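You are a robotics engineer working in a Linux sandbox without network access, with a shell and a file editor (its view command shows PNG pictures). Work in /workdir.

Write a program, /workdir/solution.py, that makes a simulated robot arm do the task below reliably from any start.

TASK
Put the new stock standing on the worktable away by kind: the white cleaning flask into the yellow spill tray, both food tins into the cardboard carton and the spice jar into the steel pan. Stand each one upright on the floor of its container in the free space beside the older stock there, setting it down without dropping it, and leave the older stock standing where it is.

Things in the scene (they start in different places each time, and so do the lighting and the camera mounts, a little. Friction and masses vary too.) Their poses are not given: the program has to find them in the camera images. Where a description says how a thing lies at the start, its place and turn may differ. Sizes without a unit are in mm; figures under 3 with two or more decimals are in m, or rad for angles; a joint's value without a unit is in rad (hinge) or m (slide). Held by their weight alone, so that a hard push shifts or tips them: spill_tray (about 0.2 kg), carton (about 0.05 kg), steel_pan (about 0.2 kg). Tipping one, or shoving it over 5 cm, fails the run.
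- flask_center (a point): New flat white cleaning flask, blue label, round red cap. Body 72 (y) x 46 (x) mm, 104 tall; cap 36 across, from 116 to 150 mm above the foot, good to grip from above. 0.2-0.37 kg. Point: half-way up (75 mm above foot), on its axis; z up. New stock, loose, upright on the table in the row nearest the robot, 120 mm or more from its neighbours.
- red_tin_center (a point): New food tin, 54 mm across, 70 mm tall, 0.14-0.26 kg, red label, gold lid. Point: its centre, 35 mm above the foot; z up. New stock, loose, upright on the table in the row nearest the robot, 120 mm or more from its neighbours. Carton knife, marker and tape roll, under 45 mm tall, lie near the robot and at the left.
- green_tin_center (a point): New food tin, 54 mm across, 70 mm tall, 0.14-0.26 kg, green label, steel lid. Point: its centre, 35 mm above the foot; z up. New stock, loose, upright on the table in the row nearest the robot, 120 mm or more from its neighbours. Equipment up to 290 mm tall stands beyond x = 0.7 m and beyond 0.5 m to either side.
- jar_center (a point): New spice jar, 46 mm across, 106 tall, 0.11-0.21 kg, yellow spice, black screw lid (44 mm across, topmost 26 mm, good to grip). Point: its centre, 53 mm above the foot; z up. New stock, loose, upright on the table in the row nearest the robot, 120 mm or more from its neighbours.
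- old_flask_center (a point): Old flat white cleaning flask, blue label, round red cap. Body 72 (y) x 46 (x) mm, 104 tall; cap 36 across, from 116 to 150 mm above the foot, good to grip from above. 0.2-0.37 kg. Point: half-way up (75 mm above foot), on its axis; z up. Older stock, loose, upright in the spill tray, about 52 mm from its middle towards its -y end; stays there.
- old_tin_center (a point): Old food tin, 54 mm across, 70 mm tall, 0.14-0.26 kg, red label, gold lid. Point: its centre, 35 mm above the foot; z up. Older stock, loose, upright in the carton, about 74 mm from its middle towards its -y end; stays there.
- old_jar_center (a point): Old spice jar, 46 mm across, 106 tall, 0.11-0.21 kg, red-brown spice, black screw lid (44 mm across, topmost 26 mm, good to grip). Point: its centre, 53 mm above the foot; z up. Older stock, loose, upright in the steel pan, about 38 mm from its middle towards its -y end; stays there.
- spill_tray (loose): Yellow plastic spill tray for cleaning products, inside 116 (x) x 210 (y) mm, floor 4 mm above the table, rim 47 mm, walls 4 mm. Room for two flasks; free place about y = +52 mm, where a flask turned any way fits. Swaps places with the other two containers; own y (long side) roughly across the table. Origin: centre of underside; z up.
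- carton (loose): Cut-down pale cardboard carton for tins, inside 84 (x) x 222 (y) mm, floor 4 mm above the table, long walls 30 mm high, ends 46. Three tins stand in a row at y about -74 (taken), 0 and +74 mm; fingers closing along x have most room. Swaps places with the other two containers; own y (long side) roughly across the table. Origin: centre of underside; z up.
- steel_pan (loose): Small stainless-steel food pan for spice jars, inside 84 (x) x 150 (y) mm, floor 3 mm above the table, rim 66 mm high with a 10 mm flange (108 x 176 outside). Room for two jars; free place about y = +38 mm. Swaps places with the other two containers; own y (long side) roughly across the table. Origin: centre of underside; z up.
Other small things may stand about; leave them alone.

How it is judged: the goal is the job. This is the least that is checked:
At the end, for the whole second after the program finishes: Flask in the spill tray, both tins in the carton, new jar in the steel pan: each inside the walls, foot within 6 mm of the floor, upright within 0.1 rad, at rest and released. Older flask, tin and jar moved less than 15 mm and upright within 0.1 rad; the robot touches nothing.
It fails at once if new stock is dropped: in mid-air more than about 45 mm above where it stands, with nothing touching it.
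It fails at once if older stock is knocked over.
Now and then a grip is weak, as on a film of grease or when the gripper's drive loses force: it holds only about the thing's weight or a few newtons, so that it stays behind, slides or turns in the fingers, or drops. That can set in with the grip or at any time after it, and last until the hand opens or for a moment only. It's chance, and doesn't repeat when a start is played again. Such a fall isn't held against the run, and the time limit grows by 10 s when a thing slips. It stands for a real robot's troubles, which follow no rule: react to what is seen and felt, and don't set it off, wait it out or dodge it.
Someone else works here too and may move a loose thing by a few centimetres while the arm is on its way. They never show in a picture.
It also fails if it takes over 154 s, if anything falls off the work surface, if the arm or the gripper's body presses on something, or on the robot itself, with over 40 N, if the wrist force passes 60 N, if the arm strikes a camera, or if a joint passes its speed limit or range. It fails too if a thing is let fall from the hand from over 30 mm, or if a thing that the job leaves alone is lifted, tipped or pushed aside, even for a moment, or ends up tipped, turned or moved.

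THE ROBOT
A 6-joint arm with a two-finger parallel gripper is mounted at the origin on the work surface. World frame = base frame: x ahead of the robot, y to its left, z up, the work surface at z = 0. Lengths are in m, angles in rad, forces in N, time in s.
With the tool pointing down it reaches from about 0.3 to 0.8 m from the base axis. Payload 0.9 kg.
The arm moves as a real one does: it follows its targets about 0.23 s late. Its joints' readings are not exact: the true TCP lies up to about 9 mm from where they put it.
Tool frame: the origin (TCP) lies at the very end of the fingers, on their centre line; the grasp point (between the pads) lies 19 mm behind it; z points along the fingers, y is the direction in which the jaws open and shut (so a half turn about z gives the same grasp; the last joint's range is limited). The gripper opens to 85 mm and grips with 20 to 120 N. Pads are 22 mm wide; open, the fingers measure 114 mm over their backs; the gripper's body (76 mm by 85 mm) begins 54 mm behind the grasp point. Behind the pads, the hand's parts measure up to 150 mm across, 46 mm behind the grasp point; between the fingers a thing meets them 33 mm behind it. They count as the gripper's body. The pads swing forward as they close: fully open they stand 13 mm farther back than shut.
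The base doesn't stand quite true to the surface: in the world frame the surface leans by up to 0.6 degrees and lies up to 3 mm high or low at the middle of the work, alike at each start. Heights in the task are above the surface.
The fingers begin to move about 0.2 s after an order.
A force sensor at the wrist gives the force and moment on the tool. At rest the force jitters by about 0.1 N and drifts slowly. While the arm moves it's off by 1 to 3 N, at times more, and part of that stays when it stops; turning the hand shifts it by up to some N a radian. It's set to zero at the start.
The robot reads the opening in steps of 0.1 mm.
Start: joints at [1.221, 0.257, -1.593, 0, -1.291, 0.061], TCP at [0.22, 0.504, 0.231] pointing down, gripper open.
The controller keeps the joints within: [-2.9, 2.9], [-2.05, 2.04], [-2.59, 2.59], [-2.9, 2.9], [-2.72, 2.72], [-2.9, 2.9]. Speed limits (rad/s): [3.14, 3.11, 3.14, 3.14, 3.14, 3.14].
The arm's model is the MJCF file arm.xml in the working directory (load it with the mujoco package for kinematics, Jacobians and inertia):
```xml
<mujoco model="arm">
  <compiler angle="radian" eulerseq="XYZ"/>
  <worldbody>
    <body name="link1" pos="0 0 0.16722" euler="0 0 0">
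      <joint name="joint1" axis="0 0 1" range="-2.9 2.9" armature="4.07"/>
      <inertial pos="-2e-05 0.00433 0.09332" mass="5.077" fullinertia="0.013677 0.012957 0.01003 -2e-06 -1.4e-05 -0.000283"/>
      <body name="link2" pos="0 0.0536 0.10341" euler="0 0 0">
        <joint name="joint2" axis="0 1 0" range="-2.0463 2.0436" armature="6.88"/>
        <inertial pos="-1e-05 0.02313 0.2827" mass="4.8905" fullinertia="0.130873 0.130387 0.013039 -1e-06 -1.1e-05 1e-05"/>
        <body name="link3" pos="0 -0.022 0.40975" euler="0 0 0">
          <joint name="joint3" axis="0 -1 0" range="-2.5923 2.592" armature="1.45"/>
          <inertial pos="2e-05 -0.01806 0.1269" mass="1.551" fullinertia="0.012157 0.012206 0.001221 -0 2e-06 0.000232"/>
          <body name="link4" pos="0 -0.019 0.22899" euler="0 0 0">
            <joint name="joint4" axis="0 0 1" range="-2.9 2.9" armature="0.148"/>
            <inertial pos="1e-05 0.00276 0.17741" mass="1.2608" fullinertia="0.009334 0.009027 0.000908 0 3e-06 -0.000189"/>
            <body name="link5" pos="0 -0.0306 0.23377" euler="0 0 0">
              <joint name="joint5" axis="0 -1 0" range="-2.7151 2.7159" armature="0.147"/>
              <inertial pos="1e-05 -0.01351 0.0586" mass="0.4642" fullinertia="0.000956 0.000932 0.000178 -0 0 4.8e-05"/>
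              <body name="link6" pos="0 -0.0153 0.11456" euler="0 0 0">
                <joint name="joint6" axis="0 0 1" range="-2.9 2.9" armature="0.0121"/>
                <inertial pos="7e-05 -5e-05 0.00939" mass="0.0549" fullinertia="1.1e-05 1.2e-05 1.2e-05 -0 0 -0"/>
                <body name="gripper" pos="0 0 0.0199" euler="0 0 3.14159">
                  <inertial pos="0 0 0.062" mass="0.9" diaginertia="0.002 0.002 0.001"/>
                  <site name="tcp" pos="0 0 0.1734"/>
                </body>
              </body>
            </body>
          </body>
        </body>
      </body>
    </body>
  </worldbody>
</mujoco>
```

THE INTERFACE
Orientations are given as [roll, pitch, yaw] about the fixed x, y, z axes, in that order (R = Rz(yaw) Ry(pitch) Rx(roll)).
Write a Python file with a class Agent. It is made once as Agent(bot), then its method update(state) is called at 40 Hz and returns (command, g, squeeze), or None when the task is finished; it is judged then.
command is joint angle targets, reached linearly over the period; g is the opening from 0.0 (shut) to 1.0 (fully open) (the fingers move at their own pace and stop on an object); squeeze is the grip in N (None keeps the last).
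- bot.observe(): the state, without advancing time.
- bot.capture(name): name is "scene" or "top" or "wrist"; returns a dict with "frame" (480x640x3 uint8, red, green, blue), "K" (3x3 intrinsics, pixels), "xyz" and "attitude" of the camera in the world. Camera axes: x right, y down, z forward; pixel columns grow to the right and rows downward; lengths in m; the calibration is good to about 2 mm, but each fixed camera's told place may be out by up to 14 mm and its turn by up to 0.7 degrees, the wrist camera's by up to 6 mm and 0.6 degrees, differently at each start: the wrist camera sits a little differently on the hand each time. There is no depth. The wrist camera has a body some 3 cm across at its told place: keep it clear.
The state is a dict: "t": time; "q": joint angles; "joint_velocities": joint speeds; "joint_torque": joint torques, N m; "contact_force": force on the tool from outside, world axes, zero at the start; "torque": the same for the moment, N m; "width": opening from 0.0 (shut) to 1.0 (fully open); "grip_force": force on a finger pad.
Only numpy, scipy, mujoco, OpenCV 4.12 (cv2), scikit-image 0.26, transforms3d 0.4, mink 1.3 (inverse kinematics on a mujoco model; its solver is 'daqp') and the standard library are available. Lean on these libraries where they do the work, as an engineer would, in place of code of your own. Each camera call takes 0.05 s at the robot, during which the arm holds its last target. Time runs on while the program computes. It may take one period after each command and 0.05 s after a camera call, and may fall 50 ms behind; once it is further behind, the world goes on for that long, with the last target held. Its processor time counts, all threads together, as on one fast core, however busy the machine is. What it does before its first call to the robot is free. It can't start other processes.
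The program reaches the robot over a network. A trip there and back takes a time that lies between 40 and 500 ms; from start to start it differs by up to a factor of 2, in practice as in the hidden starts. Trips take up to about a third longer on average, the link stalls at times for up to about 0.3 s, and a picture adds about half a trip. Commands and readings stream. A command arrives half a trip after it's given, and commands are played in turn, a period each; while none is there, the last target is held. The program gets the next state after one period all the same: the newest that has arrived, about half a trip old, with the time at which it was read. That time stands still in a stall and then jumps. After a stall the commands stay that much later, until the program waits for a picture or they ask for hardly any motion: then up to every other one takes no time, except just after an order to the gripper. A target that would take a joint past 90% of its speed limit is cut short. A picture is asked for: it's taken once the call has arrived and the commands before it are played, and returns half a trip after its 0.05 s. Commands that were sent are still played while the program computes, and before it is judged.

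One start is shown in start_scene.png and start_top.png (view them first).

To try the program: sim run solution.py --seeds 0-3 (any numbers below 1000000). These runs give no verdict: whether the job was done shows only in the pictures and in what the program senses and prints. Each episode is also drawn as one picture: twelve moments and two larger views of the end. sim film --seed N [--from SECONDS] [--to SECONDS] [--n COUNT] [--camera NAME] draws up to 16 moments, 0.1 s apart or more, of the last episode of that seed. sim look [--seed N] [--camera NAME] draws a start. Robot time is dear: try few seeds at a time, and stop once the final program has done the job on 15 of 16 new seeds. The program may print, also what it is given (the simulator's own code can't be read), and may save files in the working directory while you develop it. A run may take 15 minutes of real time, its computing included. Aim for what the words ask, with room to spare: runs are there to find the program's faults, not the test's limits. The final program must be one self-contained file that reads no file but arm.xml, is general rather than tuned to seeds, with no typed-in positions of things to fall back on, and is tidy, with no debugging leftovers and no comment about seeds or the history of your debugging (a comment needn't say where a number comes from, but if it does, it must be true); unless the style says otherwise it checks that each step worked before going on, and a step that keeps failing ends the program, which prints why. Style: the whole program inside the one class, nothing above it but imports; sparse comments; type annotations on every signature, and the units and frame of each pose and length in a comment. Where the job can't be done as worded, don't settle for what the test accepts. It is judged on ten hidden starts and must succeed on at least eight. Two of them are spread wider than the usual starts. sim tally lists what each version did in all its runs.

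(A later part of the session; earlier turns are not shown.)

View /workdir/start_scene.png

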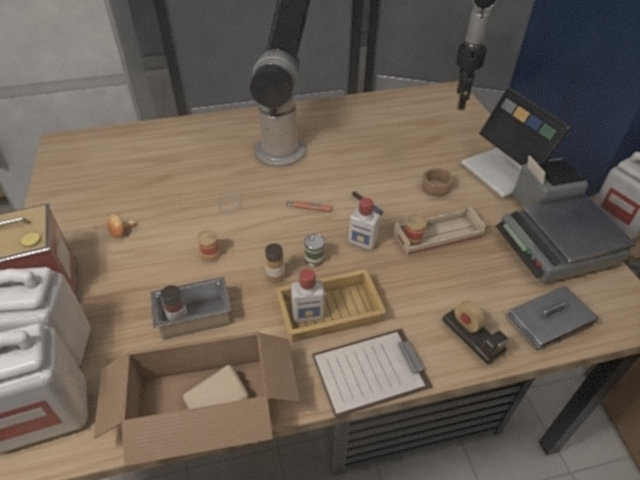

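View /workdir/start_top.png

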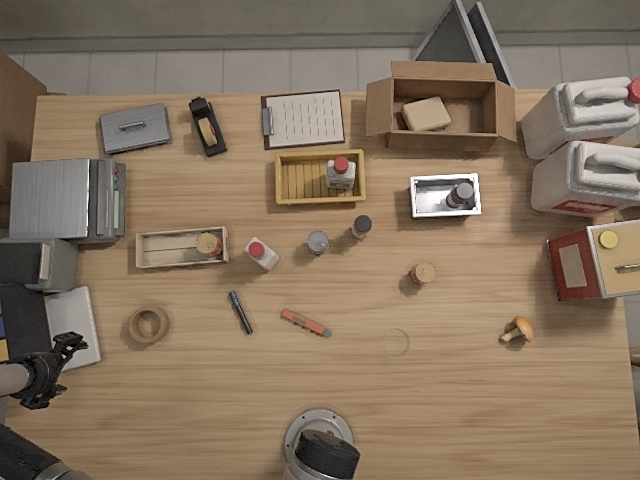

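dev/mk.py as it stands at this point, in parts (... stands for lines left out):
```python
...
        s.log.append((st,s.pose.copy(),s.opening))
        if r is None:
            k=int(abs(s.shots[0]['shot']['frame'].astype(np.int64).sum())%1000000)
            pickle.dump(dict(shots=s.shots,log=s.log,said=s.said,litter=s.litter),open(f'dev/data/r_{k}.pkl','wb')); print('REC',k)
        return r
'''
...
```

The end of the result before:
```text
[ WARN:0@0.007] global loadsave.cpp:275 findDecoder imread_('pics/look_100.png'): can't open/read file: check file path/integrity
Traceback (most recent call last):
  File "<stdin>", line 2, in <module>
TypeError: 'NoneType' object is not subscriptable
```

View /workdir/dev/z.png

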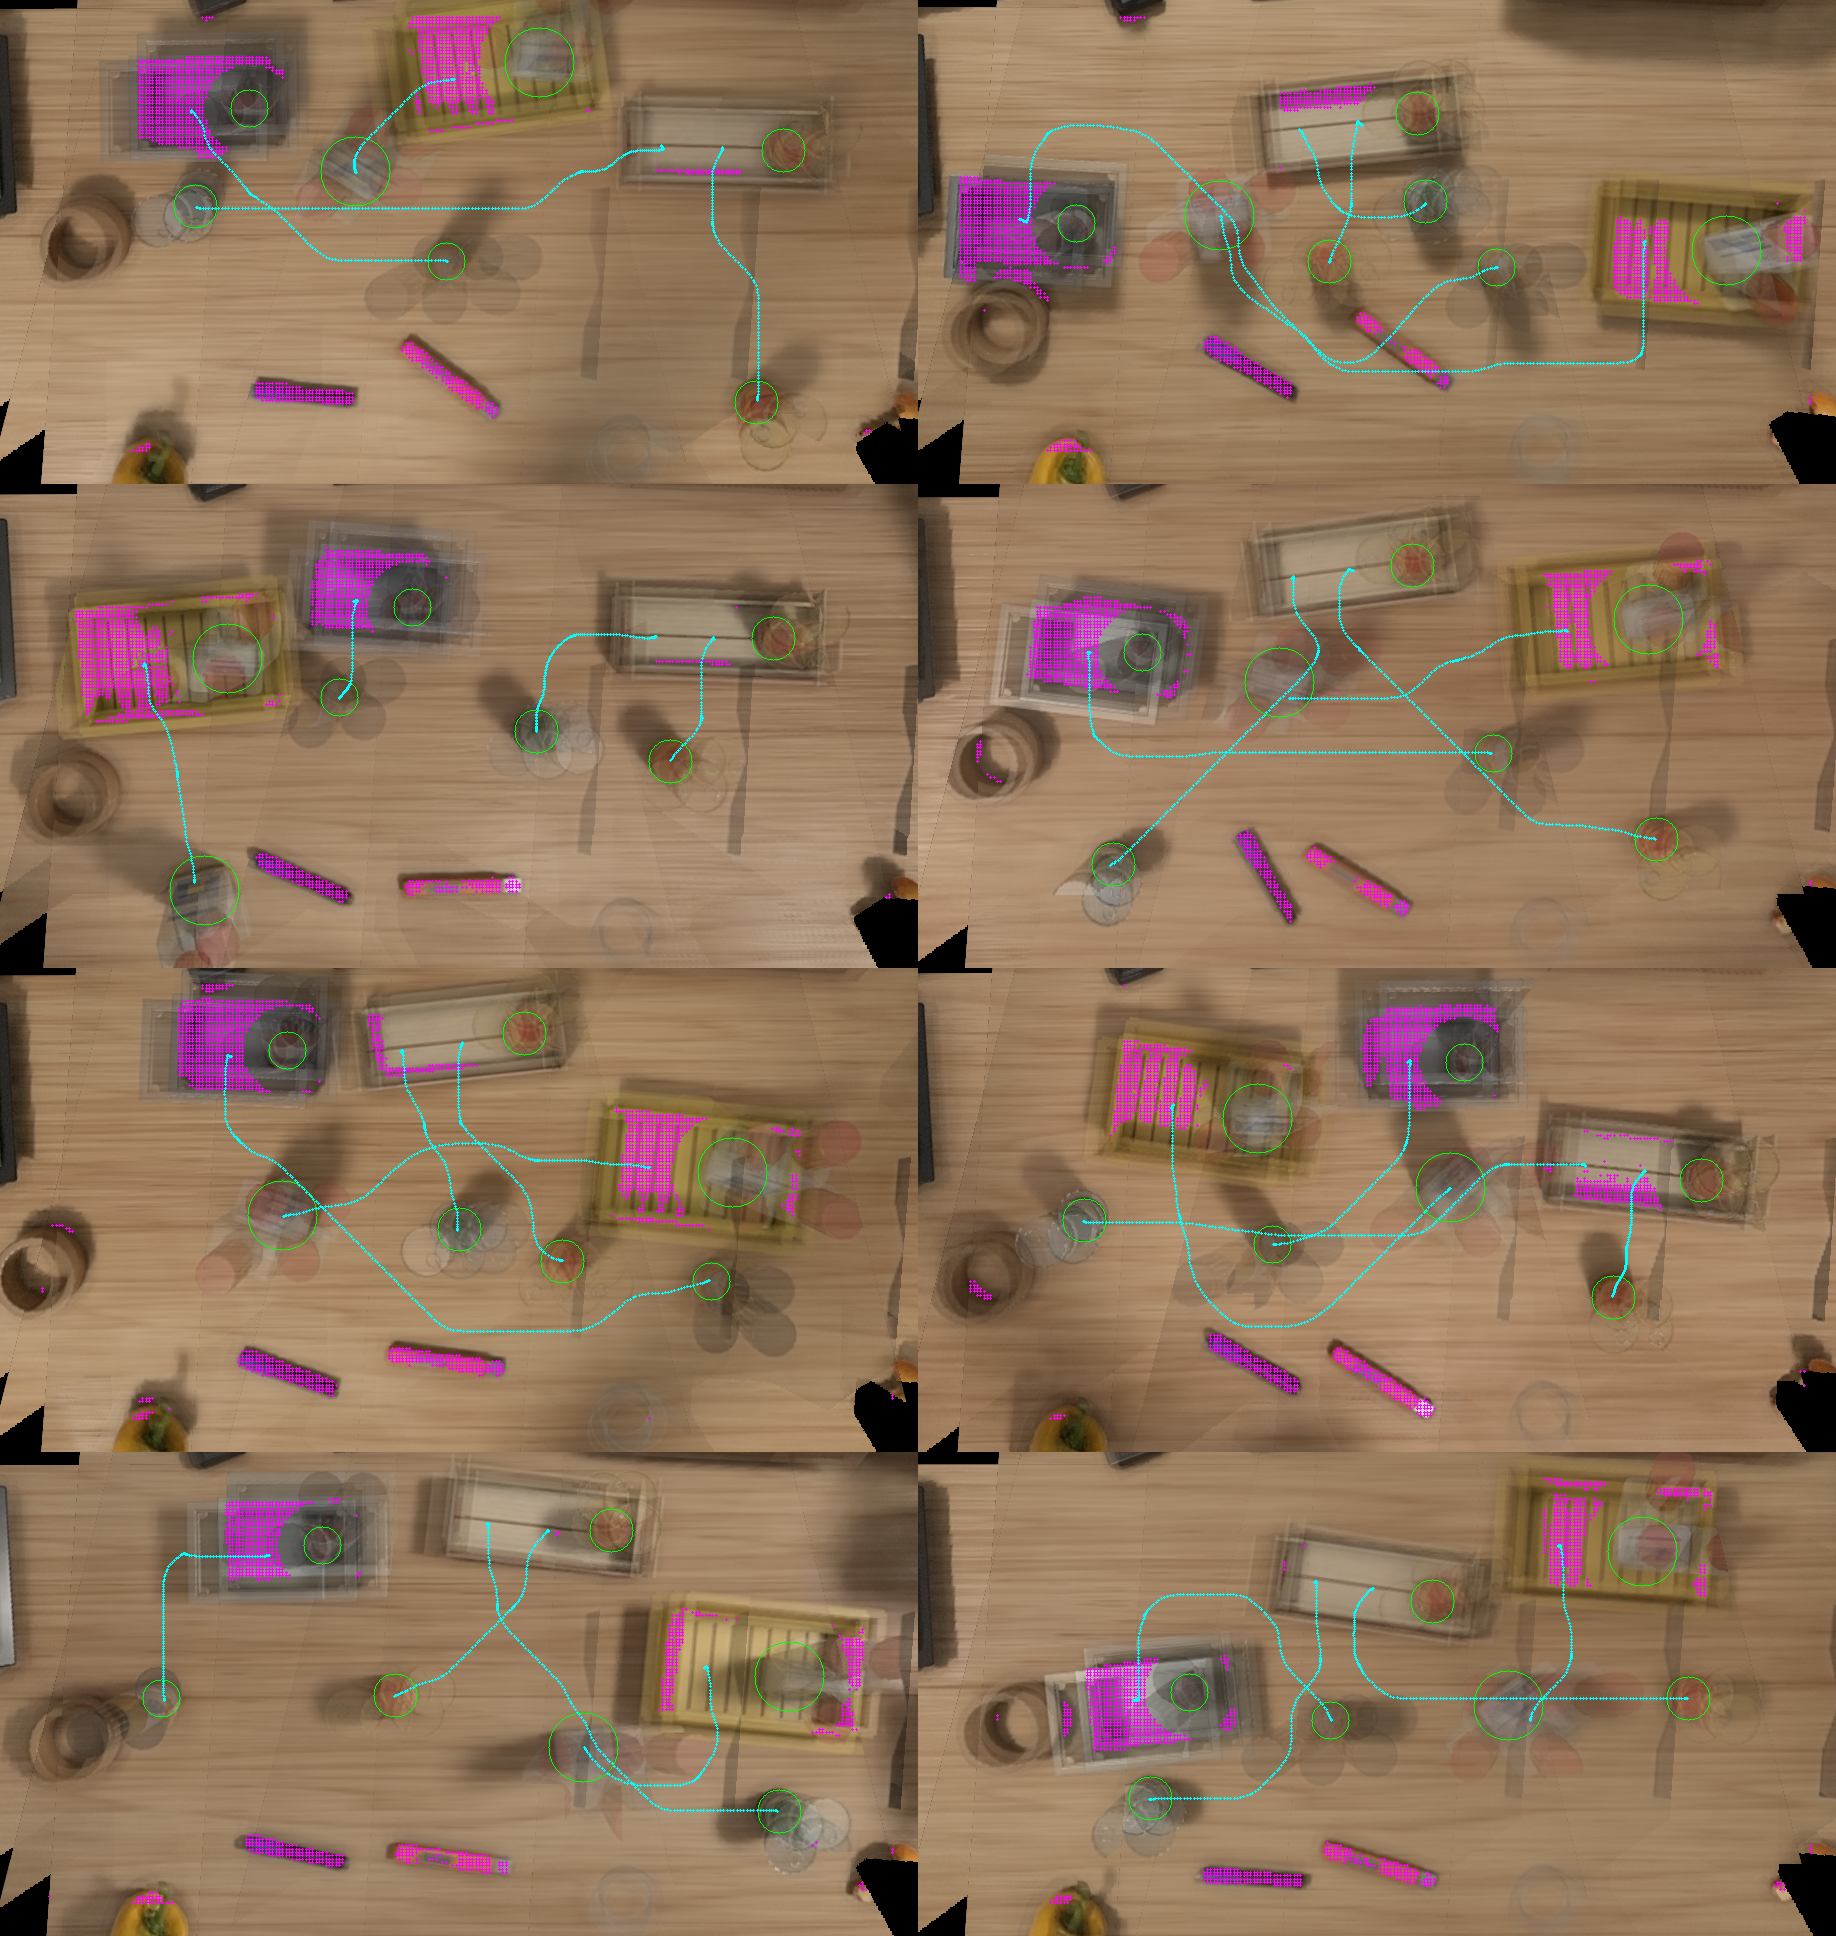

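```bash
cd /workdir; python - <<'E'
import cv2,numpy as np,os,glob
fs=sorted(glob.glob('pics/look_*.png'),key=lambda f:int(f[10:-4]))[3:]; print(len(fs))
ims=[cv2.imread(f)[110:390,90:570].copy() for f in fs]
for k,i in enumerate(ims): cv2.putText(i,str(100+k),(5,270),0,.7,(255,255,255),2)
ims+= [0*ims[0]]*(32-len(ims))
cv2.imwrite('dev/z.png',np.vstack([np.hstack(ims[i:i+4]) for i in range(0,32,4)]))
E
```

View /workdir/dev/z.png

```text
30
```

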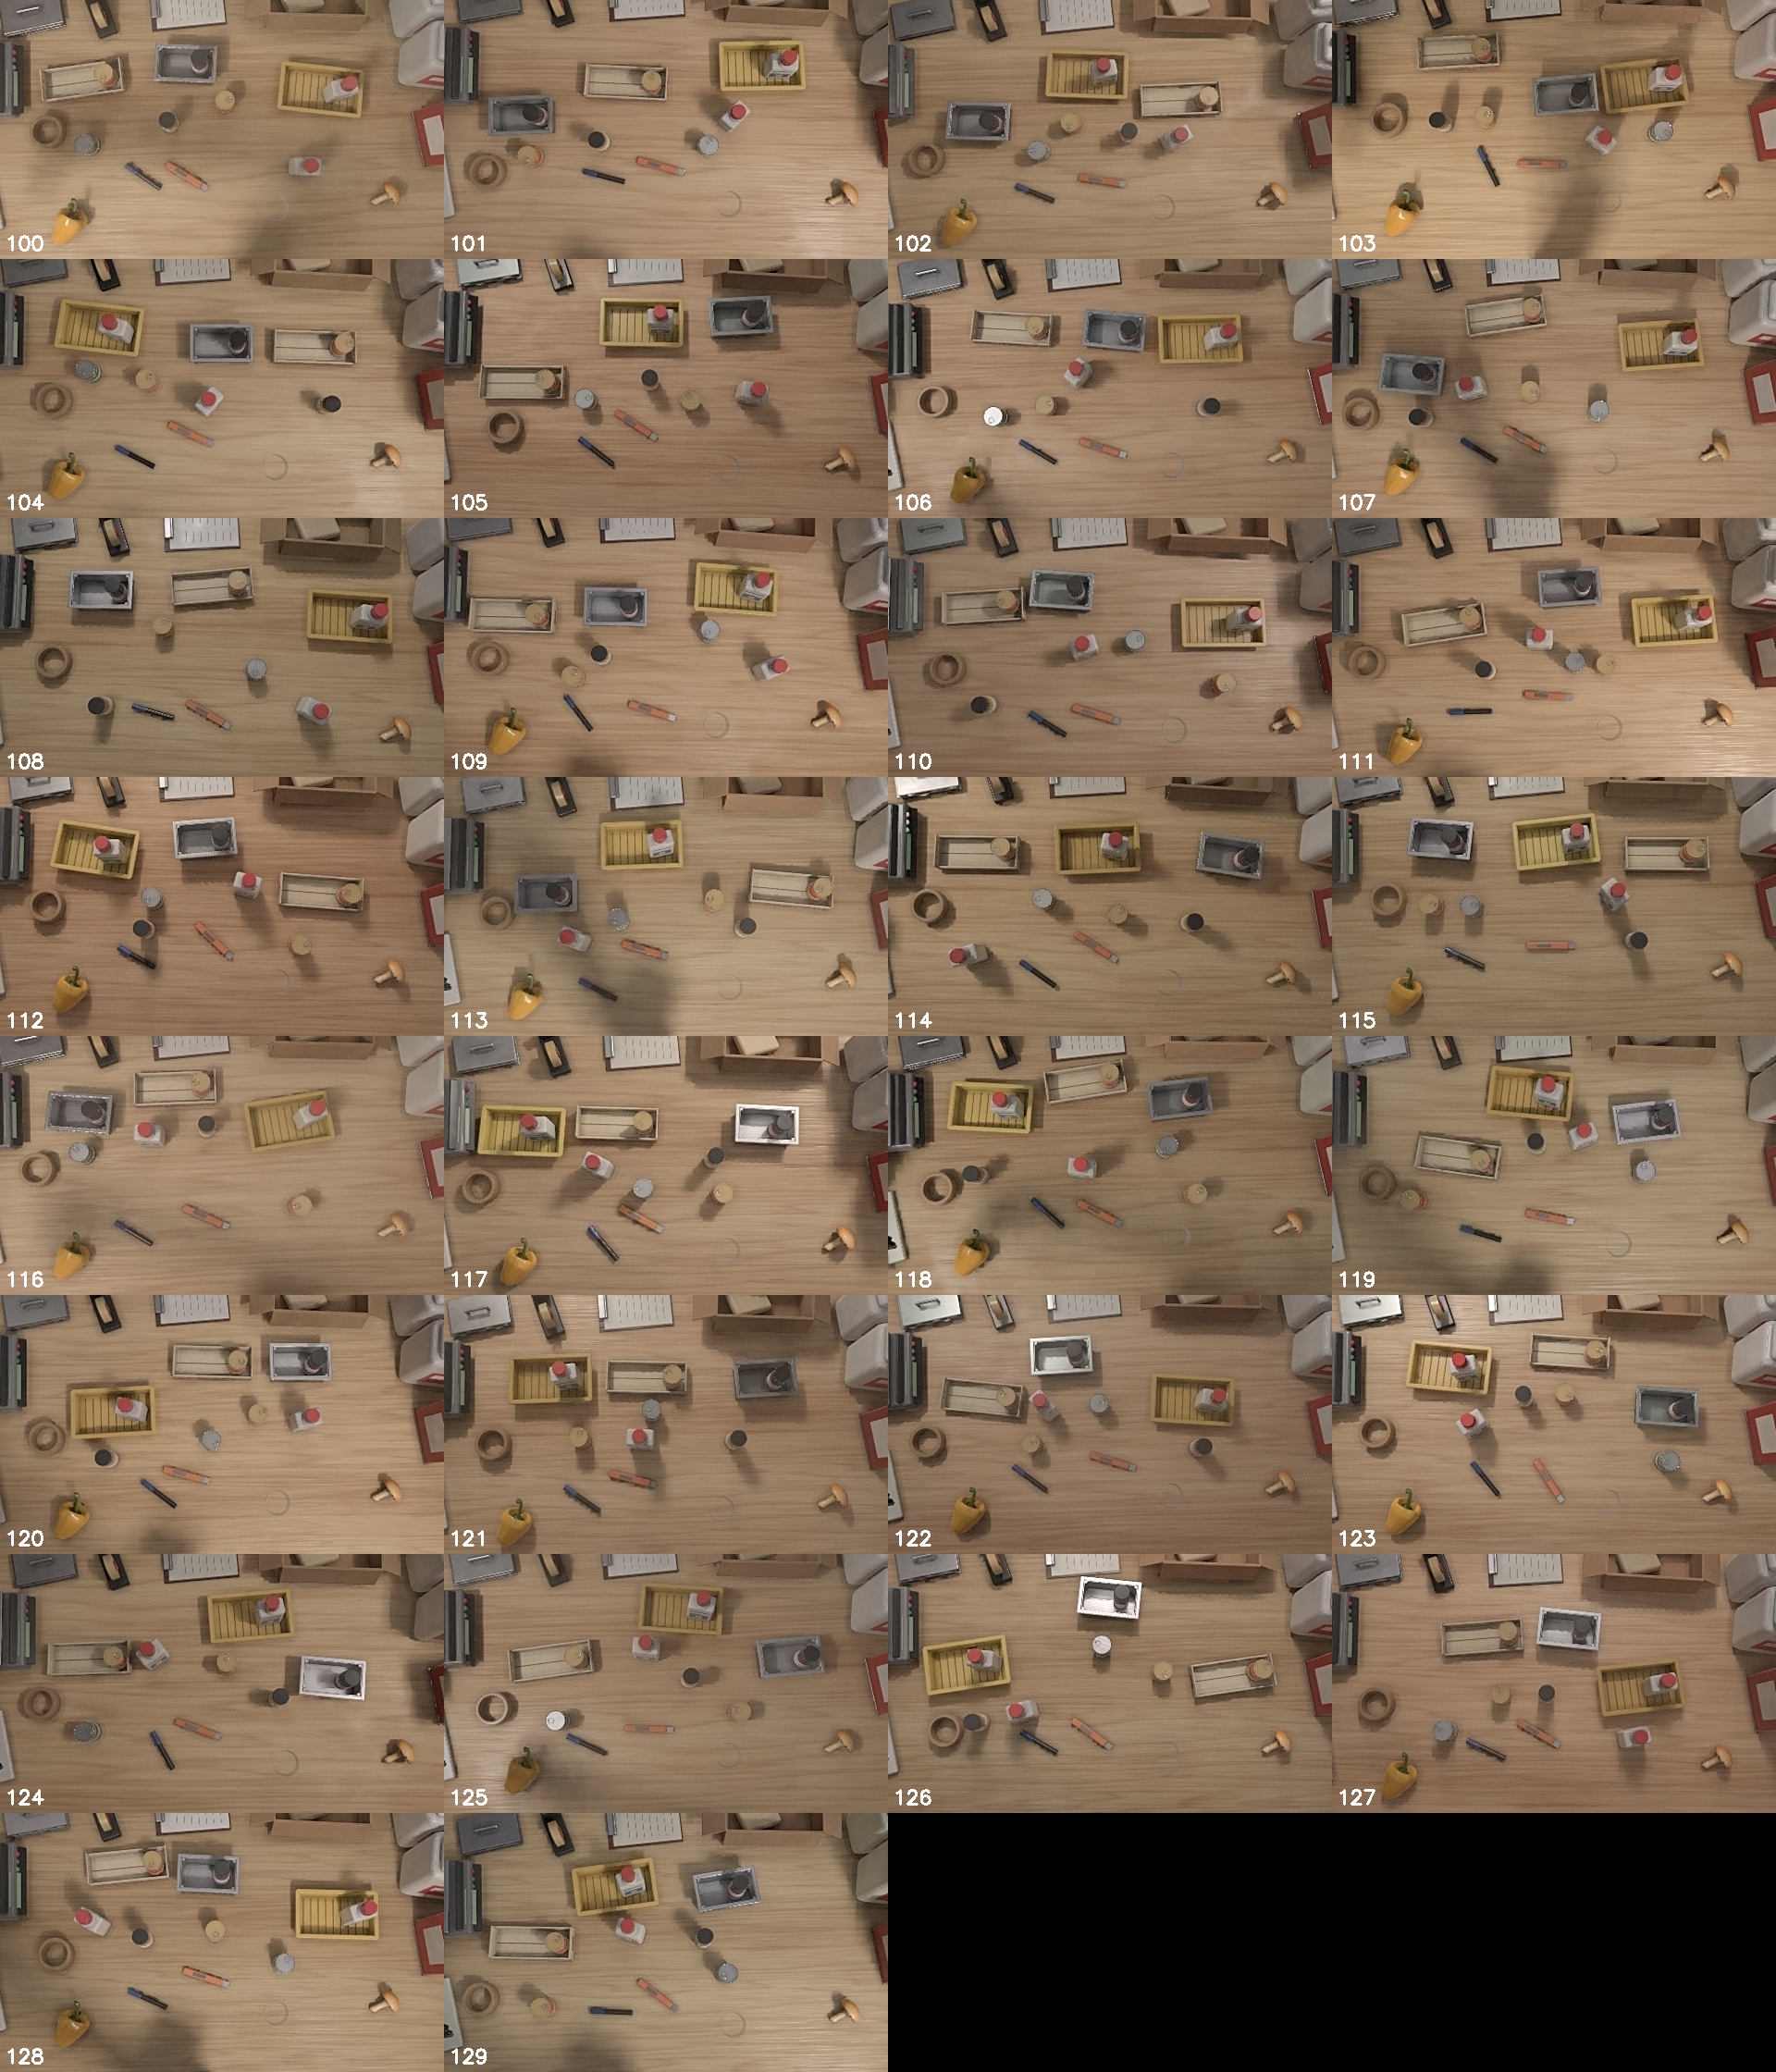

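```bash
cd /workdir; python - <<'E'
s=open('solution.py').read()
def rep(a,b):
    global s
    assert s.count(a)==1,(s.count(a),a); s=s.replace(a,b)
def between(a,b,new):
    global s
    i=s.index(a); j=s.index(b,i); s=s[:i]+new+s[j:]
rep("AREA = ((0.24, 0.76), (-0.52, 0.50))  #","AREA = ((0.20, 0.78), (-0.53, 0.53))  #")
rep("""
    PERIOD =""","""    LANE_X = 0.33                         # nothing is carried low nearer than this x, m, world
    TAPE_ROLL = (0.046, 0.037, 0.036)     # outer radius, inner radius, height, m

    PERIOD =""")
rep("""        self.litter = np.zeros((0, 2))  # spots that are not bare table, m, world
""","""        self.sag = 0.0               # how far the held item has slid down, m
        self.litter = KDTree(np.zeros((0, 2)))  # spots that are not bare table, m, world
""")
rep("from scipy.ndimage import distance_transform_edt, gaussian_filter1d","from scipy.ndimage import gaussian_filter1d")
rep("from scipy.spatial.transform","from scipy.spatial import KDTree\nfrom scipy.spatial.transform")
between("    def _survey(self)","    def _awkwardness",'''    def _survey(self) -> Steps:
        self.told_mount = np.linalg.inv(self._tool()) @ self._told_pose(self.bot.capture("wrist"))
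        yield from self._move([[*self.pose[:2], 0.34, self.pose[3], 0.0]], 0.3)
        shots = yield from self._photograph(np.array(self.SURVEY))
        try:
            self._understand(shots)
        except self.Stuck as reason:
            self._say(f"{reason}; looking again")
            shift = (-0.02, -0.06, 0.05, 0.0)  # m, world
            self._understand((yield from self._photograph(np.array(self.SURVEY[::-1]) + shift)))

    def _photograph(self, poses: np.ndarray) -> Steps:
        """Returns a wrist picture from each of poses (x, y, z, yaw; m, rad, world)."""
        shots = []
        for pose in poses:
            yield from self._move([[*pose, 0.0]], 0.35)
            yield from self._settle(0.006)
            shots.append(self.bot.capture("wrist"))
        return shots

    def _understand(self, shots: list[dict]) -> None:
        self.items, self.waiting, self.boxes = [], [], {}
        self._calibrate_on_pads(shots)
        views = [self._view(shot) for shot in shots]
        self._find_everything(views)
        self._calibrate_on_lids(views)
        for box in self.boxes.values():
            self._track_box(views, box, 0.0)
        self._map_litter(views)

''')
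rep("low = kind.height + 0.022","low = kind.height + 0.014  # TCP above the table for the last look, m")
rep("for height in (kind.height + 0.012, kind.hold)]","for height in (low - 0.004, kind.hold)]")
rep("""        if score < self.LID_SEEN:
            yield from self._release(item)
            raise self.Lost("not seen between the fingers")
        self.held_lid = lid
""","""        if score < self.LID_SEEN or abs(lid[0]) > 0.007:
            yield from self._release(item)
            raise self.Retry("not seen squarely between the fingers")
        if self._weak():
            yield from self._release(item)
            raise self.Retry("the grip is weak")
        self.held_lid = lid
""")
rep("self.held, self.held_width = item, width","self.held, self.held_width, self.sag = item, width, 0.0")
between("    def _bring(self","    def _release(self",'''    def _bring(self, item: Item) -> Steps:
        """Carries the item up to its container, and checks where that stands."""
        box = self.boxes[item.kind.home]
        leg = self._outside_leg(item, self._route(item, item.xy, self._slot(item)))
        foot = leg[:, 2].max()
        yield from self._lift(item, foot)
        view = yield from self._check_grip(item)
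        yield from self._carry(item, leg, self._viewing_yaw(view, box, leg[-1, :2]))
        for extra in (0.0, 0.06):  # a second look from higher up, m
            yield from self._lift(item, foot + extra)
            view = yield from self._check_grip(item)
            if self._track_box([view], box, self.NUDGE):
                self._track_stock([view])
                return
        yield from self._stand_aside(item)
        yield from self._look_round(box.xy)
        raise self.Retry(f"the {box.name} was not seen")

    def _place(self, item: Item) -> Steps:
        box = self.boxes[item.kind.home]
        for _ in range(self.TRIES):
            aim = self._slot(item)
            yaw, room = self._best_yaw(item, aim, self.held_width + 0.014, self._along(box))
            if room < 0.002:
                raise self.Stuck(f"no room for the fingers in the {box.name}")
            yield from self._carry(item, self._route(item, self.pose[:2], aim), yaw)
            view = yield from self._look()
            self._measure_sag(item, view)
            self._track_box([self._past_held(view)], box, self.NUDGE)
            if np.linalg.norm(self._slot(item) - aim) < 0.009:
                over = self._slot(item) + self.pose[:2] - self._held_xy()
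                yield from self._move([[*over, *self.pose[2:]]], 0.05)
                if (yield from self._lower(item)):
                    break
                self._say(f"{item.name}: met something above the floor")
        else:
            raise self.Stuck(f"the {item.name} will not go down into the {box.name}")
        yield from self._release(item)
        yield from self._rise()
        if item not in self._track_stock([(yield from self._look())]) or not self._is_home(item):
            raise self.Lost(f"not standing in the {box.name}")

    def _lift(self, item: Item, foot: float) -> Steps:
        """Raises the held item until its foot is `foot` m above the table."""
        z = self._table_z(self.pose[:2]) + foot + item.kind.hold + self.sag
        if z > self.pose[2] + 0.003:
            yield from self._move_held(item, [[*self.pose[:2], z, *self.pose[3:]]], 0.09)

    def _carry(self, item: Item, route: np.ndarray, yaw: float) -> Steps:
        """Takes the item along a route at one height, turning the hand to `yaw` on the way."""
        foot = route[:, 2].max()
        yield from self._lift(item, foot)
        z = self._table_z(route[:, :2]) + foot + item.kind.hold + self.sag
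        yaws = np.linspace(self.pose[3], yaw, len(route) + 1)[1:]
        yield from self._move_held(item, np.c_[route[:, :2], z, yaws, np.zeros(len(z))], 0.16)

    def _move_held(self, item: Item, poses: Sequence, speed: float) -> Steps:
        """Moves with the item; if the grip weakens over bare table, stands it down there."""
        def trouble() -> bool:
            return self._lost() or (self._weak() and self._can_stand(item))

        if not (yield from self._move(poses, speed, trouble)):
            yield from self._settle(0.006, trouble)
        self._check_held(item)
        if trouble():
            low = self._table_z(self.pose[:2]) + item.kind.hold + self.sag + 0.025
            if low < self.pose[2]:
                yield from self._descend(low, 0.09, self._force_guard(7.0))
            self._measure_sag(item, (yield from self._look()))
            yield from self._stand_aside(item)
            raise self.Retry("the grip weakened")

    def _check_held(self, item: Item) -> None:
        item.xy = self._held_xy()
        if self._lost():
            item.xy, self.held = self._tool()[:2, 3], None
            raise self.Lost("slipped out of the fingers")

    def _measure_sag(self, item: Item, view: View) -> None:
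        """Finds how far the item has slid down; if its lid is not seen, assumes all the way."""
        self._check_held(item)
        depth = -self.held_lid[2]
        lid, score = self._lid_in_hand(view, (0.001, 0.001, depth))
        self.sag = lid[2] + depth if score > self.LID_SEEN else depth

    def _check_grip(self, item: Item) -> Steps:
        """Returns a picture if the grip is sound; else stands the item down for a new grip."""
        view = yield from self._look()
        self._measure_sag(item, view)
        if (self.sag > 0.0055 or self._weak()) and self._can_stand(item):
            yield from self._stand_aside(item)
            raise self.Retry(f"poor grip, slid {self.sag * 1000:.0f} mm")
        return self._past_held(view)

    def _stand_aside(self, item: Item) -> Steps:
        if not self._can_stand(item) or not (yield from self._lower(item)):
            raise self.Stuck(f"the {item.name} cannot be stood on the table here")
        yield from self._release(item)

    def _lower(self, item: Item) -> Steps:
        """Lowers the item until it stands. Returns False if it stopped short of the floor."""
        rest_z = self._ground_z(self._held_xy()) + item.kind.hold
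        near_z = min(rest_z + self.sag + 0.006, self.pose[2])
        if not (yield from self._descend(near_z, 0.06, self._force_guard(7.0))):
            yield from self._descend(rest_z - 0.007, 0.008, self._force_guard(3.0))
        self._check_held(item)
        if self.pose[2] > rest_z + self.sag + 0.009:
            self._measure_sag(item, (yield from self._look()))
        return self.pose[2] <= rest_z + self.sag + 0.009

    def _descend(self, z: float, speed: float, touched: Callable[[], bool]) -> Steps:
        """Takes the held item down to TCP height z (m, world). Returns True if cut short."""
        def stop() -> bool:
            return touched() or self._lost()

        if not (yield from self._move([[*self.pose[:2], z, *self.pose[3:]]], speed, stop)):
            yield from self._settle(0.0025, stop)
        if stop():
            self._hold_height()
        return stop()

''')
rep("from collections.abc import Callable, Generator","from collections.abc import Callable, Generator, Sequence")
rep("def _move(self, poses: list,","def _move(self, poses: Sequence,")
rep("yaws: list) ->","yaws: Sequence) ->")
rep("self._track_box(views, box, 0.054)","self._track_box(views, box, self.NUDGE)")
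rep("0.06 if item in self.waiting else 0.0","self.NUDGE if item in self.waiting else 0.0")
rep("    YAW_LIMIT =","    NUDGE = 0.054        # how far round its last place a thing is looked for, m\n    YAW_LIMIT =")
rep('''        """Per yaw, for a hand holding the item at xy (m, world): its clearance, and how far it
        reaches in among the equipment (both m)."""''','''        """Per yaw, for a hand holding the item at xy (m, world): its clearance from stock and
        containers, and how far it reaches over litter or in among the equipment (both m)."""''')
rep("""        return room, np.maximum(np.abs(spots) - self.EQUIPMENT, 0).max(axis=(1, 2))
""","""        overhang = np.maximum(np.abs(spots) - self.EQUIPMENT, 0).max(axis=(1, 2))
        from_litter = self.litter.query(spots, distance_upper_bound=0.02)[0]
        from_litter = np.maximum(from_litter, heights - 0.045).min(axis=1)
        return room, overhang + 6 * np.maximum(0.02 - from_litter, 0)
""")
rep("""        effort = np.abs(yaws - self.pose[3]) + np.abs(np.abs(yaws - box.yaw) - np.pi / 2)
        return yaws[np.argmax(gaussian_filter1d(shown, 1.0) - 0.05 * effort)]
""","""        effort = np.abs(yaws - self.pose[3]) + np.abs(np.abs(yaws - box.yaw) - np.pi / 2)
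        overhang = np.maximum(np.abs(xy[1] + 0.1 * np.sin(yaws)) - self.EQUIPMENT[1], 0)
        return yaws[np.argmax(gaussian_filter1d(shown, 1.0) - 0.05 * effort - 10 * overhang)]
""")
between("    def _can_stand(self","    def _slot(self",'''    def _can_stand(self, item: Item) -> bool:
        """Whether the held item could be put down on the table right below."""
        xy, clear = self._held_xy(), item.kind.girth + 0.006
        if np.linalg.norm(xy - self.gripped_at) < 0.004:
            return True
        return bool(min(distance for distance, _ in self._obstacles(item, xy)) > clear
                    and all(self._gap(box, xy) > 0 for box in self.boxes.values())
                    and self.litter.query(xy)[0] > clear
                    and self._room(item, xy, self.held_width + 0.014, [self.pose[3]])[0][0] > 0.004)

''')
rep("""        self.held_lid = lid
""","""        self.held_lid = lid
        self.gripped_at = self._held_xy()
""")
rep("        self.sag = 0.0               #","        self.gripped_at = np.zeros(2)  # where the held item stood, m, world\n        self.sag = 0.0               #")
between("        kind = item.kind\n        needed = np.full","        ends = [tuple(",'''        kind = item.kind
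        from_ends = np.minimum(*(np.linalg.norm(grid - xy, axis=-1) for xy in (start, goal)))
        margin = np.where(from_ends < 0.02, 0.007, 0.013)
        needed = np.where((grid[..., 0] < self.LANE_X) & (from_ends > 0.07), 0.13, self.CARRY_Z)
        cost = 1.0 + 3 * (self.litter.query(grid, distance_upper_bound=kind.girth + 0.015)[0] < 1)
        for distance, top in self._obstacles(item, grid):
            # How far above the foot the item or the hand first reaches out that far, m.
            reach = np.interp(distance - margin, (0.045, 0.075, 0.076, 0.100, 0.101),
                              kind.hold + np.array([0.0, 0.05, 0.12, 0.12, 1.0]))
            reach[distance < kind.girth + margin] = 0.0
            needed = np.maximum(needed, top + 0.012 - reach)
            cost += 3 * np.clip(1 - (distance - kind.girth) / 0.035, 0, 1)
        cost += (needed - self.CARRY_Z) / 0.001
''')
rep("low = np.minimum(known.min(axis=0), (0.33, -0.3))\n        grid = self._grid(low, known.max(axis=0) + cell, cell)","low = np.minimum(known.min(axis=0), (self.LANE_X + cell, np.inf))\n        grid = self._grid(low, known.max(axis=0) + cell, cell)")
rep("""        return self._view(self.bot.capture("wrist"))
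""","""        view = self._view(self.bot.capture("wrist"))
        yield  # for readings as new as the picture
        return view
""")
rep("palm = ((0.019,","palm = ((0.022,")
rep("""            bare |= np.linalg.norm(grid - item.xy, axis=-1) < item.kind.girth + 0.03
        self.litter = grid[seen & ~bare]
""","""            bare |= np.linalg.norm(grid - item.xy, axis=-1) < item.kind.girth + 0.006
        for box in self.boxes.values():
            bare |= self._gap(box, grid) < 0.012
        litter = opening(seen & ~bare, np.ones((2, 2)))
        # The tape roll has the colour of the wood, so it is found by its rims.
        outer, inner, height = self.TAPE_ROLL
        rims = np.concatenate([self._ring(outer, height, 12), self._ring(inner, height, 12)])
        spots = grid[grid[..., 1] > 0.2]
        scores = self._support(views, rims, self._standing(spots), True)[0]
        if scores.max() > 0.18:
            litter |= np.linalg.norm(grid - spots[np.argmax(scores)], axis=-1) < outer + 0.003
        self.litter = KDTree(grid[litter])
""")
s=s.replace("litter = opening(seen & ~bare, np.ones((2, 2)))","litter = binary_opening(seen & ~bare, np.ones((2, 2)))").replace("from scipy.ndimage import gaussian_filter1d","from scipy.ndimage import binary_opening, gaussian_filter1d")
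open('solution.py','w').write(s)
m=open('dev/mk.py').read().replace("litter=s.litter)","litter=np.array(s.litter.data))"); open('dev/mk.py','w').write(m)
m=open('dev/show.py').read().replace("a.litter=D['litter']","a.litter=KDTree(D['litter'])").replace("from off import *","from off import *\nfrom scipy.spatial import KDTree"); open('dev/show.py','w').write(m)
E
cat > dev/surv.py <<'E'
from show import *
import solution
from multiprocessing import Pool
cv2.setNumThreads(1)
def one(arg):
    k,mode=arg
    D=loadrun(k); ref=restore(D,D['shots'][7]); a=Agent(Bot(D['shots'][1]['st'])); a.told_mount=ref.told_mount
    gain={0:(1,1,1),1:(.55,.55,.55),2:(1.45,1.45,1.45),3:(1.07,1,.88),4:(.93,1,1.12),5:(.96,1.04,.96),6:(1.04,.96,1.04)}[mode]
    shots=[{**x['shot'],'frame':np.uint8(np.clip(x['shot']['frame']*np.array(gain),0,255))} for x in D['shots'][1:8]]
    pk=[]; f=solution.peak_local_max
    def spy(sc,**kw):
        r=f(sc,**kw); pk.append([round(float(sc[tuple(p)]),2) for p in r]); return r
    solution.peak_local_max=spy; tape=[]; g=a._support
    def spy2(v,o,p,b=False):
        r=g(v,o,p,b)
        if len(o)==24 and len(np.atleast_2d(p))>5000: tape.append((round(float(r[0].max()),2),(p[r[0].argmax()][:2]*1000).round().tolist()))
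        return r
    a._support=spy2; t=time.process_time()
    try: a._understand(shots)
    except Agent.Stuck as e: return k,mode,'STUCK',str(e),pk
    finally: solution.peak_local_max=f
    err=max([np.linalg.norm(i.xy-j.xy) for i,j in zip(a.items,ref.items)]+[np.linalg.norm(a.boxes[n].xy-ref.boxes[n].xy) for n in a.boxes])
    return k,mode,round(err*1000,1),round(float(abs(a.table-ref.table)[0])*1000,1),pk,tape,a.litter.n,round(time.process_time()-t,1)
if __name__=='__main__':
    with Pool(4) as P:
        for r in P.map(one,[(k,int(m)) for m in sys.argv[1] for k in sys.argv[2:]]): print(*r)
E
OMP_NUM_THREADS=1 python dev/surv.py 0123456 0 1 2 3 4 5 6 7 8 9 10 11 12 13
```

```text
0 0 4.1 0.2 [[0.55, 0.55], [0.48, 0.24], [0.37, 0.37], [0.49]] [(0.43, [440.0, 430.0])] 1118 1.9
1 0 0.5 0.0 [[0.53, 0.51], [0.44, 0.22, 0.2], [0.3, 0.23], [0.48]] [(0.32, [492.0, 442.0])] 1007 1.7
2 0 859.2 0.2 [[0.59, 0.55], [0.48, 0.2], [0.35, 0.32, 0.18], [0.49]] [(0.35, [412.0, 502.0])] 2134 1.7
3 0 2.6 0.2 [[0.59, 0.53], [0.45, 0.22], [0.35, 0.34, 0.2], [0.49]] [(0.33, [460.0, 454.0])] 1213 1.8
4 0 2.0 0.0 [[0.55, 0.52], [0.43, 0.24, 0.19], [0.33, 0.28, 0.16], [0.44]] [(0.34, [420.0, 486.0])] 1221 1.8
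5 0 1.1 0.1 [[0.59, 0.55], [0.45, 0.25, 0.22], [0.35, 0.33, 0.14], [0.53]] [(0.45, [484.0, 426.0])] 1148 1.8
6 0 2.7 0.5 [[0.57, 0.51], [0.47, 0.3, 0.2], [0.34, 0.29], [0.46]] [(0.34, [412.0, 430.0])] 968 1.8
7 0 0.4 0.0 [[0.6, 0.5], [0.47, 0.22], [0.34, 0.33, 0.22], [0.41]] [(0.35, [396.0, 442.0])] 1334 1.9
8 0 2.0 0.2 [[0.57, 0.49], [0.47, 0.24, 0.2], [0.33, 0.29], [0.49]] [(0.32, [412.0, 454.0])] 817 1.8
9 0 0.4 0.1 [[0.51, 0.48], [0.37, 0.21, 0.21], [0.36, 0.35], [0.39, 0.16]] [(0.42, [456.0, 450.0])] 897 1.8
10 0 0.6 0.1 [[0.58, 0.54], [0.45, 0.3], [0.38, 0.3], [0.53]] [(0.38, [424.0, 494.0])] 1138 1.8
11 0 0.4 0.1 [[0.57, 0.5], [0.41, 0.2, 0.17], [0.33, 0.3], [0.42]] [(0.29, [416.0, 458.0])] 957 1.8
12 0 0.3 0.0 [[0.6, 0.55], [0.47, 0.31], [0.38, 0.37, 0.2], [0.49]] [(0.3, [228.0, 366.0])] 809 1.8
13 0 1.8 0.1 [[0.54, 0.51], [0.39, 0.28, 0.23], [0.36, 0.33], [0.39, 0.17]] [(0.35, [460.0, 426.0])] 1097 1.8
0 1 2.4 0.0 [[0.46, 0.44], [0.41, 0.2], [0.19, 0.19, 0.11], [0.38]] [(0.34, [440.0, 430.0])] 747 2.0
1 1 STUCK the steel pan with its older stock was not found [[0.46, 0.44], [0.41, 0.18], [0.14, 0.11, 0.07], [0.38]]
2 1 STUCK the steel pan with its older stock was not found [[0.49, 0.45], [0.43], [0.17, 0.15, 0.12], [0.39]]
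3 1 STUCK the steel pan with its older stock was not found [[0.52, 0.46], [0.44, 0.24], [0.17, 0.16, 0.14], [0.38]]
4 1 372.0 0.3 [[0.44, 0.43], [0.43, 0.18], [0.15, 0.14, 0.11], [0.36]] [(0.26, [416.0, 486.0])] 829 1.7
5 1 1.0 0.4 [[0.49, 0.48], [0.43, 0.2, 0.18], [0.18, 0.16, 0.15], [0.43]] [(0.36, [484.0, 426.0])] 770 1.7
6 1 2.7 0.2 [[0.48, 0.43], [0.41, 0.23, 0.18], [0.17, 0.13, 0.12], [0.37]] [(0.26, [412.0, 430.0])] 723 1.9
7 1 371.0 0.6 [[0.51, 0.42], [0.41, 0.17, 0.17], [0.16, 0.15, 0.1], [0.33]] [(0.25, [396.0, 442.0])] 992 1.9
8 1 3.7 0.5 [[0.49, 0.48], [0.44, 0.18, 0.18], [0.15, 0.09, 0.08], [0.38]] [(0.25, [412.0, 454.0])] 645 1.9
9 1 0.9 0.0 [[0.38, 0.37], [0.36, 0.19, 0.17], [0.18, 0.17, 0.09], [0.31, 0.14]] [(0.34, [456.0, 450.0])] 610 1.7
10 1 0.6 0.4 [[0.47, 0.44], [0.42, 0.23], [0.2, 0.16, 0.12], [0.42]] [(0.29, [424.0, 494.0])] 757 1.8
11 1 STUCK the steel pan with its older stock was not found [[0.47, 0.42], [0.4, 0.18], [0.15, 0.13, 0.1], [0.33, 0.13]]
12 1 0.5 0.2 [[0.47, 0.45], [0.4, 0.25, 0.17], [0.19, 0.14, 0.14], [0.39]] [(0.24, [228.0, 366.0])] 630 1.8
13 1 1.8 0.7 [[0.47, 0.42], [0.36, 0.23, 0.2], [0.18, 0.16, 0.1], [0.3, 0.14]] [(0.27, [456.0, 426.0])] 690 1.8
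0 2 4.3 0.1 [[0.58, 0.56], [0.44, 0.23], [0.43, 0.43, 0.19], [0.55]] [(0.49, [440.0, 430.0])] 1409 1.7
1 2 499.1 0.4 [[0.52, 0.49], [0.22, 0.2, 0.16], [0.36, 0.3, 0.22], [0.54]] [(0.37, [492.0, 442.0])] 1299 1.7
2 2 1.8 0.1 [[0.63, 0.58], [0.46, 0.2, 0.2], [0.41, 0.38, 0.2], [0.55]] [(0.4, [412.0, 502.0])] 1558 1.8
3 2 2.4 0.3 [[0.58, 0.53], [0.44, 0.23], [0.41, 0.4, 0.22], [0.55]] [(0.37, [460.0, 454.0])] 1919 1.8
4 2 728.3 0.6 [[0.56, 0.56], [0.25, 0.18, 0.18], [0.41, 0.34, 0.19], [0.48]] [(0.39, [420.0, 486.0])] 1287 1.7
5 2 1.1 0.2 [[0.6, 0.57], [0.41, 0.27, 0.21], [0.41, 0.38, 0.22], [0.58]] [(0.5, [484.0, 426.0])] 1489 1.7
6 2 2.7 0.3 [[0.6, 0.54], [0.45, 0.32], [0.39, 0.37, 0.2], [0.51]] [(0.38, [412.0, 430.0])] 1235 1.7
7 2 0.5 0.2 [[0.62, 0.53], [0.45, 0.23], [0.41, 0.38, 0.24], [0.46]] [(0.4, [396.0, 442.0])] 1704 1.8
8 2 2.0 0.5 [[0.58, 0.48], [0.45, 0.25], [0.39, 0.36], [0.54]] [(0.37, [412.0, 454.0])] 876 1.8
9 2 636.6 0.2 [[0.54, 0.49], [0.2, 0.19, 0.11], [0.43, 0.41], [0.43]] [(0.48, [456.0, 446.0])] 1204 1.7
10 2 0.4 0.0 [[0.59, 0.57], [0.43, 0.33], [0.44, 0.35, 0.19], [0.59]] [(0.42, [424.0, 494.0])] 1455 1.8
11 2 0.5 0.3 [[0.58, 0.52], [0.38, 0.19, 0.18], [0.4, 0.37], [0.47]] [(0.33, [416.0, 458.0])] 1026 1.8
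12 2 0.7 0.0 [[0.62, 0.55], [0.46, 0.32], [0.45, 0.43, 0.22], [0.55]] [(0.33, [228.0, 366.0])] 1018 1.8
13 2 1.9 0.2 [[0.55, 0.53], [0.34, 0.27, 0.21], [0.44, 0.39], [0.44]] [(0.39, [460.0, 426.0])] 1354 1.8
0 3 4.1 0.2 [[0.44, 0.44], [0.41, 0.22], [0.31, 0.31], [0.36]] [(0.43, [440.0, 430.0])] 1452 1.8
1 3 499.1 0.0 [[0.44, 0.42], [0.2, 0.19, 0.13], [0.23, 0.18, 0.1], [0.37]] [(0.34, [492.0, 442.0])] 1292 1.8
2 3 1.6 0.3 [[0.48, 0.44], [0.42, 0.2, 0.18], [0.29, 0.26, 0.16], [0.38]] [(0.36, [412.0, 502.0])] 1781 1.8
3 3 2.4 0.1 [[0.48, 0.43], [0.42, 0.21], [0.28, 0.27, 0.18], [0.38]] [(0.34, [460.0, 454.0])] 2063 1.9
4 3 728.3 0.6 [[0.45, 0.43], [0.21, 0.18, 0.16], [0.26, 0.22, 0.18], [0.29, 0.12, 0.12]] [(0.35, [420.0, 486.0])] 1401 1.8
5 3 1.0 0.1 [[0.47, 0.43], [0.37, 0.23, 0.21], [0.3, 0.27], [0.43]] [(0.44, [484.0, 426.0])] 1589 1.8
6 3 2.6 0.1 [[0.45, 0.41], [0.42, 0.28], [0.26, 0.21, 0.16], [0.29]] [(0.35, [412.0, 430.0])] 970 1.8
7 3 0.4 0.0 [[0.48, 0.4], [0.41, 0.21], [0.34, 0.31, 0.16], [0.3]] [(0.35, [396.0, 442.0])] 2132 1.8
8 3 2.1 0.2 [[0.45, 0.45], [0.41, 0.22, 0.18], [0.31, 0.27], [0.37]] [(0.34, [412.0, 454.0])] 940 1.8
9 3 641.8 0.0 [[0.41, 0.38], [0.18, 0.17, 0.07], [0.29, 0.26], [0.2, 0.14, 0.11]] [(0.42, [456.0, 450.0])] 1321 1.7
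10 3 0.9 0.4 [[0.47, 0.43], [0.4, 0.29], [0.31, 0.26], [0.41]] [(0.38, [424.0, 494.0])] 1490 1.8
11 3 0.4 0.1 [[0.45, 0.4], [0.36, 0.17, 0.16], [0.3, 0.25, 0.14], [0.33, 0.13]] [(0.29, [416.0, 458.0])] 1251 1.8
12 3 0.4 0.1 [[0.49, 0.46], [0.42, 0.3], [0.36, 0.35], [0.33]] [(0.28, [228.0, 366.0])] 1360 1.7
13 3 0.7 0.3 [[0.44, 0.41], [0.28, 0.25, 0.19], [0.3, 0.26, 0.13], [0.23, 0.15, 0.12]] [(0.36, [460.0, 426.0])] 1287 1.8
0 4 3.4 0.3 [[0.55, 0.54], [0.49, 0.24], [0.32, 0.32, 0.18], [0.49]] [(0.43, [440.0, 430.0])] 954 1.8
1 4 0.7 0.0 [[0.54, 0.53], [0.48, 0.21, 0.21], [0.25, 0.22, 0.17], [0.48]] [(0.32, [492.0, 442.0])] 914 1.8
2 4 857.8 0.1 [[0.59, 0.54], [0.51, 0.21], [0.3, 0.29, 0.19], [0.5]] [(0.35, [412.0, 502.0])] 1653 1.8
3 4 2.7 0.3 [[0.6, 0.55], [0.49, 0.23, 0.22], [0.3, 0.29, 0.21], [0.5]] [(0.33, [460.0, 454.0])] 975 1.8
4 4 2.0 0.1 [[0.55, 0.52], [0.48, 0.25], [0.27, 0.23, 0.23], [0.41]] [(0.34, [420.0, 486.0])] 1212 1.7
5 4 1.0 0.0 [[0.58, 0.55], [0.5, 0.26, 0.22], [0.3, 0.29, 0.21], [0.5]] [(0.45, [484.0, 426.0])] 993 1.8
6 4 2.7 0.7 [[0.56, 0.5], [0.48, 0.3], [0.3, 0.24, 0.2], [0.43]] [(0.34, [412.0, 430.0])] 928 1.7
7 4 0.4 0.3 [[0.58, 0.49], [0.48, 0.23, 0.22], [0.28, 0.26, 0.22], [0.44]] [(0.35, [396.0, 442.0])] 1204 1.8
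8 4 1.9 0.3 [[0.57, 0.56], [0.51, 0.24], [0.27, 0.23], [0.44]] [(0.32, [412.0, 454.0])] 751 1.7
9 4 1.2 0.2 [[0.51, 0.47], [0.43, 0.22, 0.2], [0.31, 0.3], [0.42]] [(0.42, [456.0, 450.0])] 673 1.7
10 4 0.4 0.0 [[0.58, 0.54], [0.49, 0.31], [0.34, 0.27, 0.19], [0.51]] [(0.38, [424.0, 494.0])] 984 1.7
11 4 0.7 0.0 [[0.57, 0.5], [0.45, 0.23, 0.18], [0.26, 0.25, 0.16], [0.42]] [(0.28, [416.0, 458.0])] 937 1.7
12 4 0.9 0.3 [[0.59, 0.54], [0.47, 0.31], [0.32, 0.29, 0.2], [0.48]] [(0.31, [228.0, 366.0])] 726 1.7
13 4 1.8 0.1 [[0.54, 0.51], [0.43, 0.28, 0.21], [0.3, 0.28, 0.17], [0.42]] [(0.35, [460.0, 426.0])] 862 1.8
0 5 4.5 0.1 [[0.49, 0.48], [0.46, 0.24], [0.37, 0.37, 0.16], [0.47, 0.19]] [(0.43, [440.0, 430.0])] 1169 1.8
1 5 0.7 0.0 [[0.44, 0.42], [0.41, 0.21, 0.2], [0.28, 0.24, 0.21], [0.46]] [(0.33, [492.0, 442.0])] 1088 1.8
2 5 936.4 0.3 [[0.56, 0.51], [0.46, 0.2, 0.19], [0.34, 0.31, 0.16], [0.47]] [(0.36, [412.0, 502.0])] 2364 1.7
3 5 2.4 0.1 [[0.5, 0.46], [0.43, 0.22], [0.34, 0.32, 0.18], [0.5]] [(0.34, [460.0, 454.0])] 1551 1.7
4 5 2.1 0.3 [[0.51, 0.5], [0.4, 0.23, 0.2], [0.31, 0.28], [0.51]] [(0.35, [420.0, 486.0])] 1193 1.7
5 5 1.1 0.1 [[0.53, 0.48], [0.42, 0.25, 0.22], [0.35, 0.32], [0.53]] [(0.45, [484.0, 426.0])] 1248 1.8
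6 5 2.7 0.4 [[0.52, 0.46], [0.46, 0.29, 0.2], [0.33, 0.3, 0.2], [0.5]] [(0.35, [412.0, 430.0])] 962 1.8
7 5 0.6 0.1 [[0.54, 0.44], [0.45, 0.22], [0.33, 0.31, 0.23], [0.42]] [(0.35, [396.0, 442.0])] 1455 1.8
8 5 2.1 0.4 [[0.48, 0.45], [0.45, 0.23, 0.19], [0.32, 0.29], [0.5]] [(0.33, [412.0, 454.0])] 845 1.8
9 5 0.3 0.1 [[0.46, 0.42], [0.33, 0.21, 0.2], [0.34, 0.34], [0.38, 0.15]] [(0.42, [456.0, 450.0])] 989 1.7
10 5 0.6 0.0 [[0.51, 0.48], [0.43, 0.3], [0.36, 0.29], [0.52]] [(0.38, [424.0, 494.0])] 1251 1.7
11 5 0.4 0.3 [[0.49, 0.42], [0.39, 0.19, 0.17], [0.33, 0.3, 0.14], [0.4, 0.17]] [(0.29, [416.0, 458.0])] 984 1.8
12 5 0.3 0.0 [[0.51, 0.51], [0.45, 0.31], [0.38, 0.33, 0.2], [0.4, 0.19, 0.17]] [(0.29, [228.0, 366.0])] 875 1.7
13 5 1.6 0.1 [[0.48, 0.46], [0.36, 0.27, 0.2], [0.36, 0.33], [0.35, 0.18, 0.16]] [(0.35, [460.0, 426.0])] 1186 1.8
0 6 4.1 0.4 [[0.55, 0.54], [0.49, 0.24], [0.26, 0.25, 0.13], [0.45]] [(0.44, [440.0, 430.0])] 1204 1.8
1 6 0.6 0.2 [[0.53, 0.52], [0.44, 0.21, 0.21], [0.22, 0.19], [0.46]] [(0.32, [492.0, 442.0])] 1014 1.7
2 6 859.0 0.1 [[0.58, 0.53], [0.48, 0.2], [0.27, 0.23, 0.16], [0.47]] [(0.35, [412.0, 502.0])] 2115 1.8
3 6 2.5 0.1 [[0.58, 0.53], [0.45, 0.22], [0.25, 0.25, 0.19], [0.41]] [(0.33, [460.0, 454.0])] 1190 1.8
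4 6 2.1 0.3 [[0.53, 0.51], [0.43, 0.24, 0.19], [0.26, 0.21, 0.19], [0.27, 0.14, 0.12]] [(0.34, [420.0, 486.0])] 1239 1.8
5 6 1.2 0.1 [[0.57, 0.54], [0.46, 0.25, 0.22], [0.25, 0.23], [0.46]] [(0.45, [484.0, 426.0])] 1113 1.7
6 6 2.6 0.7 [[0.55, 0.49], [0.48, 0.3], [0.27, 0.22, 0.16], [0.3, 0.13]] [(0.34, [412.0, 430.0])] 1027 1.7
7 6 0.4 0.2 [[0.58, 0.48], [0.47, 0.22], [0.23, 0.22, 0.19], [0.38]] [(0.35, [396.0, 442.0])] 1333 1.8
8 6 1.6 0.3 [[0.57, 0.5], [0.48, 0.24, 0.2], [0.25, 0.22], [0.39, 0.17]] [(0.32, [412.0, 454.0])] 827 1.7
9 6 0.4 0.0 [[0.49, 0.45], [0.37, 0.22, 0.21], [0.27, 0.24, 0.13], [0.34, 0.16]] [(0.42, [456.0, 450.0])] 911 1.8
10 6 0.5 0.0 [[0.57, 0.52], [0.45, 0.3], [0.26, 0.22, 0.11], [0.46]] [(0.38, [424.0, 494.0])] 1162 1.7
11 6 0.6 0.1 [[0.56, 0.49], [0.41, 0.2, 0.18], [0.24, 0.22, 0.13], [0.39]] [(0.28, [416.0, 458.0])] 978 1.8
12 6 0.8 0.4 [[0.6, 0.55], [0.48, 0.31], [0.27, 0.26, 0.17], [0.46]] [(0.3, [228.0, 366.0])] 789 1.7
13 6 1.8 0.0 [[0.53, 0.5], [0.39, 0.28, 0.22], [0.26, 0.23], [0.35, 0.17]] [(0.35, [460.0, 426.0])] 1099 1.7
```

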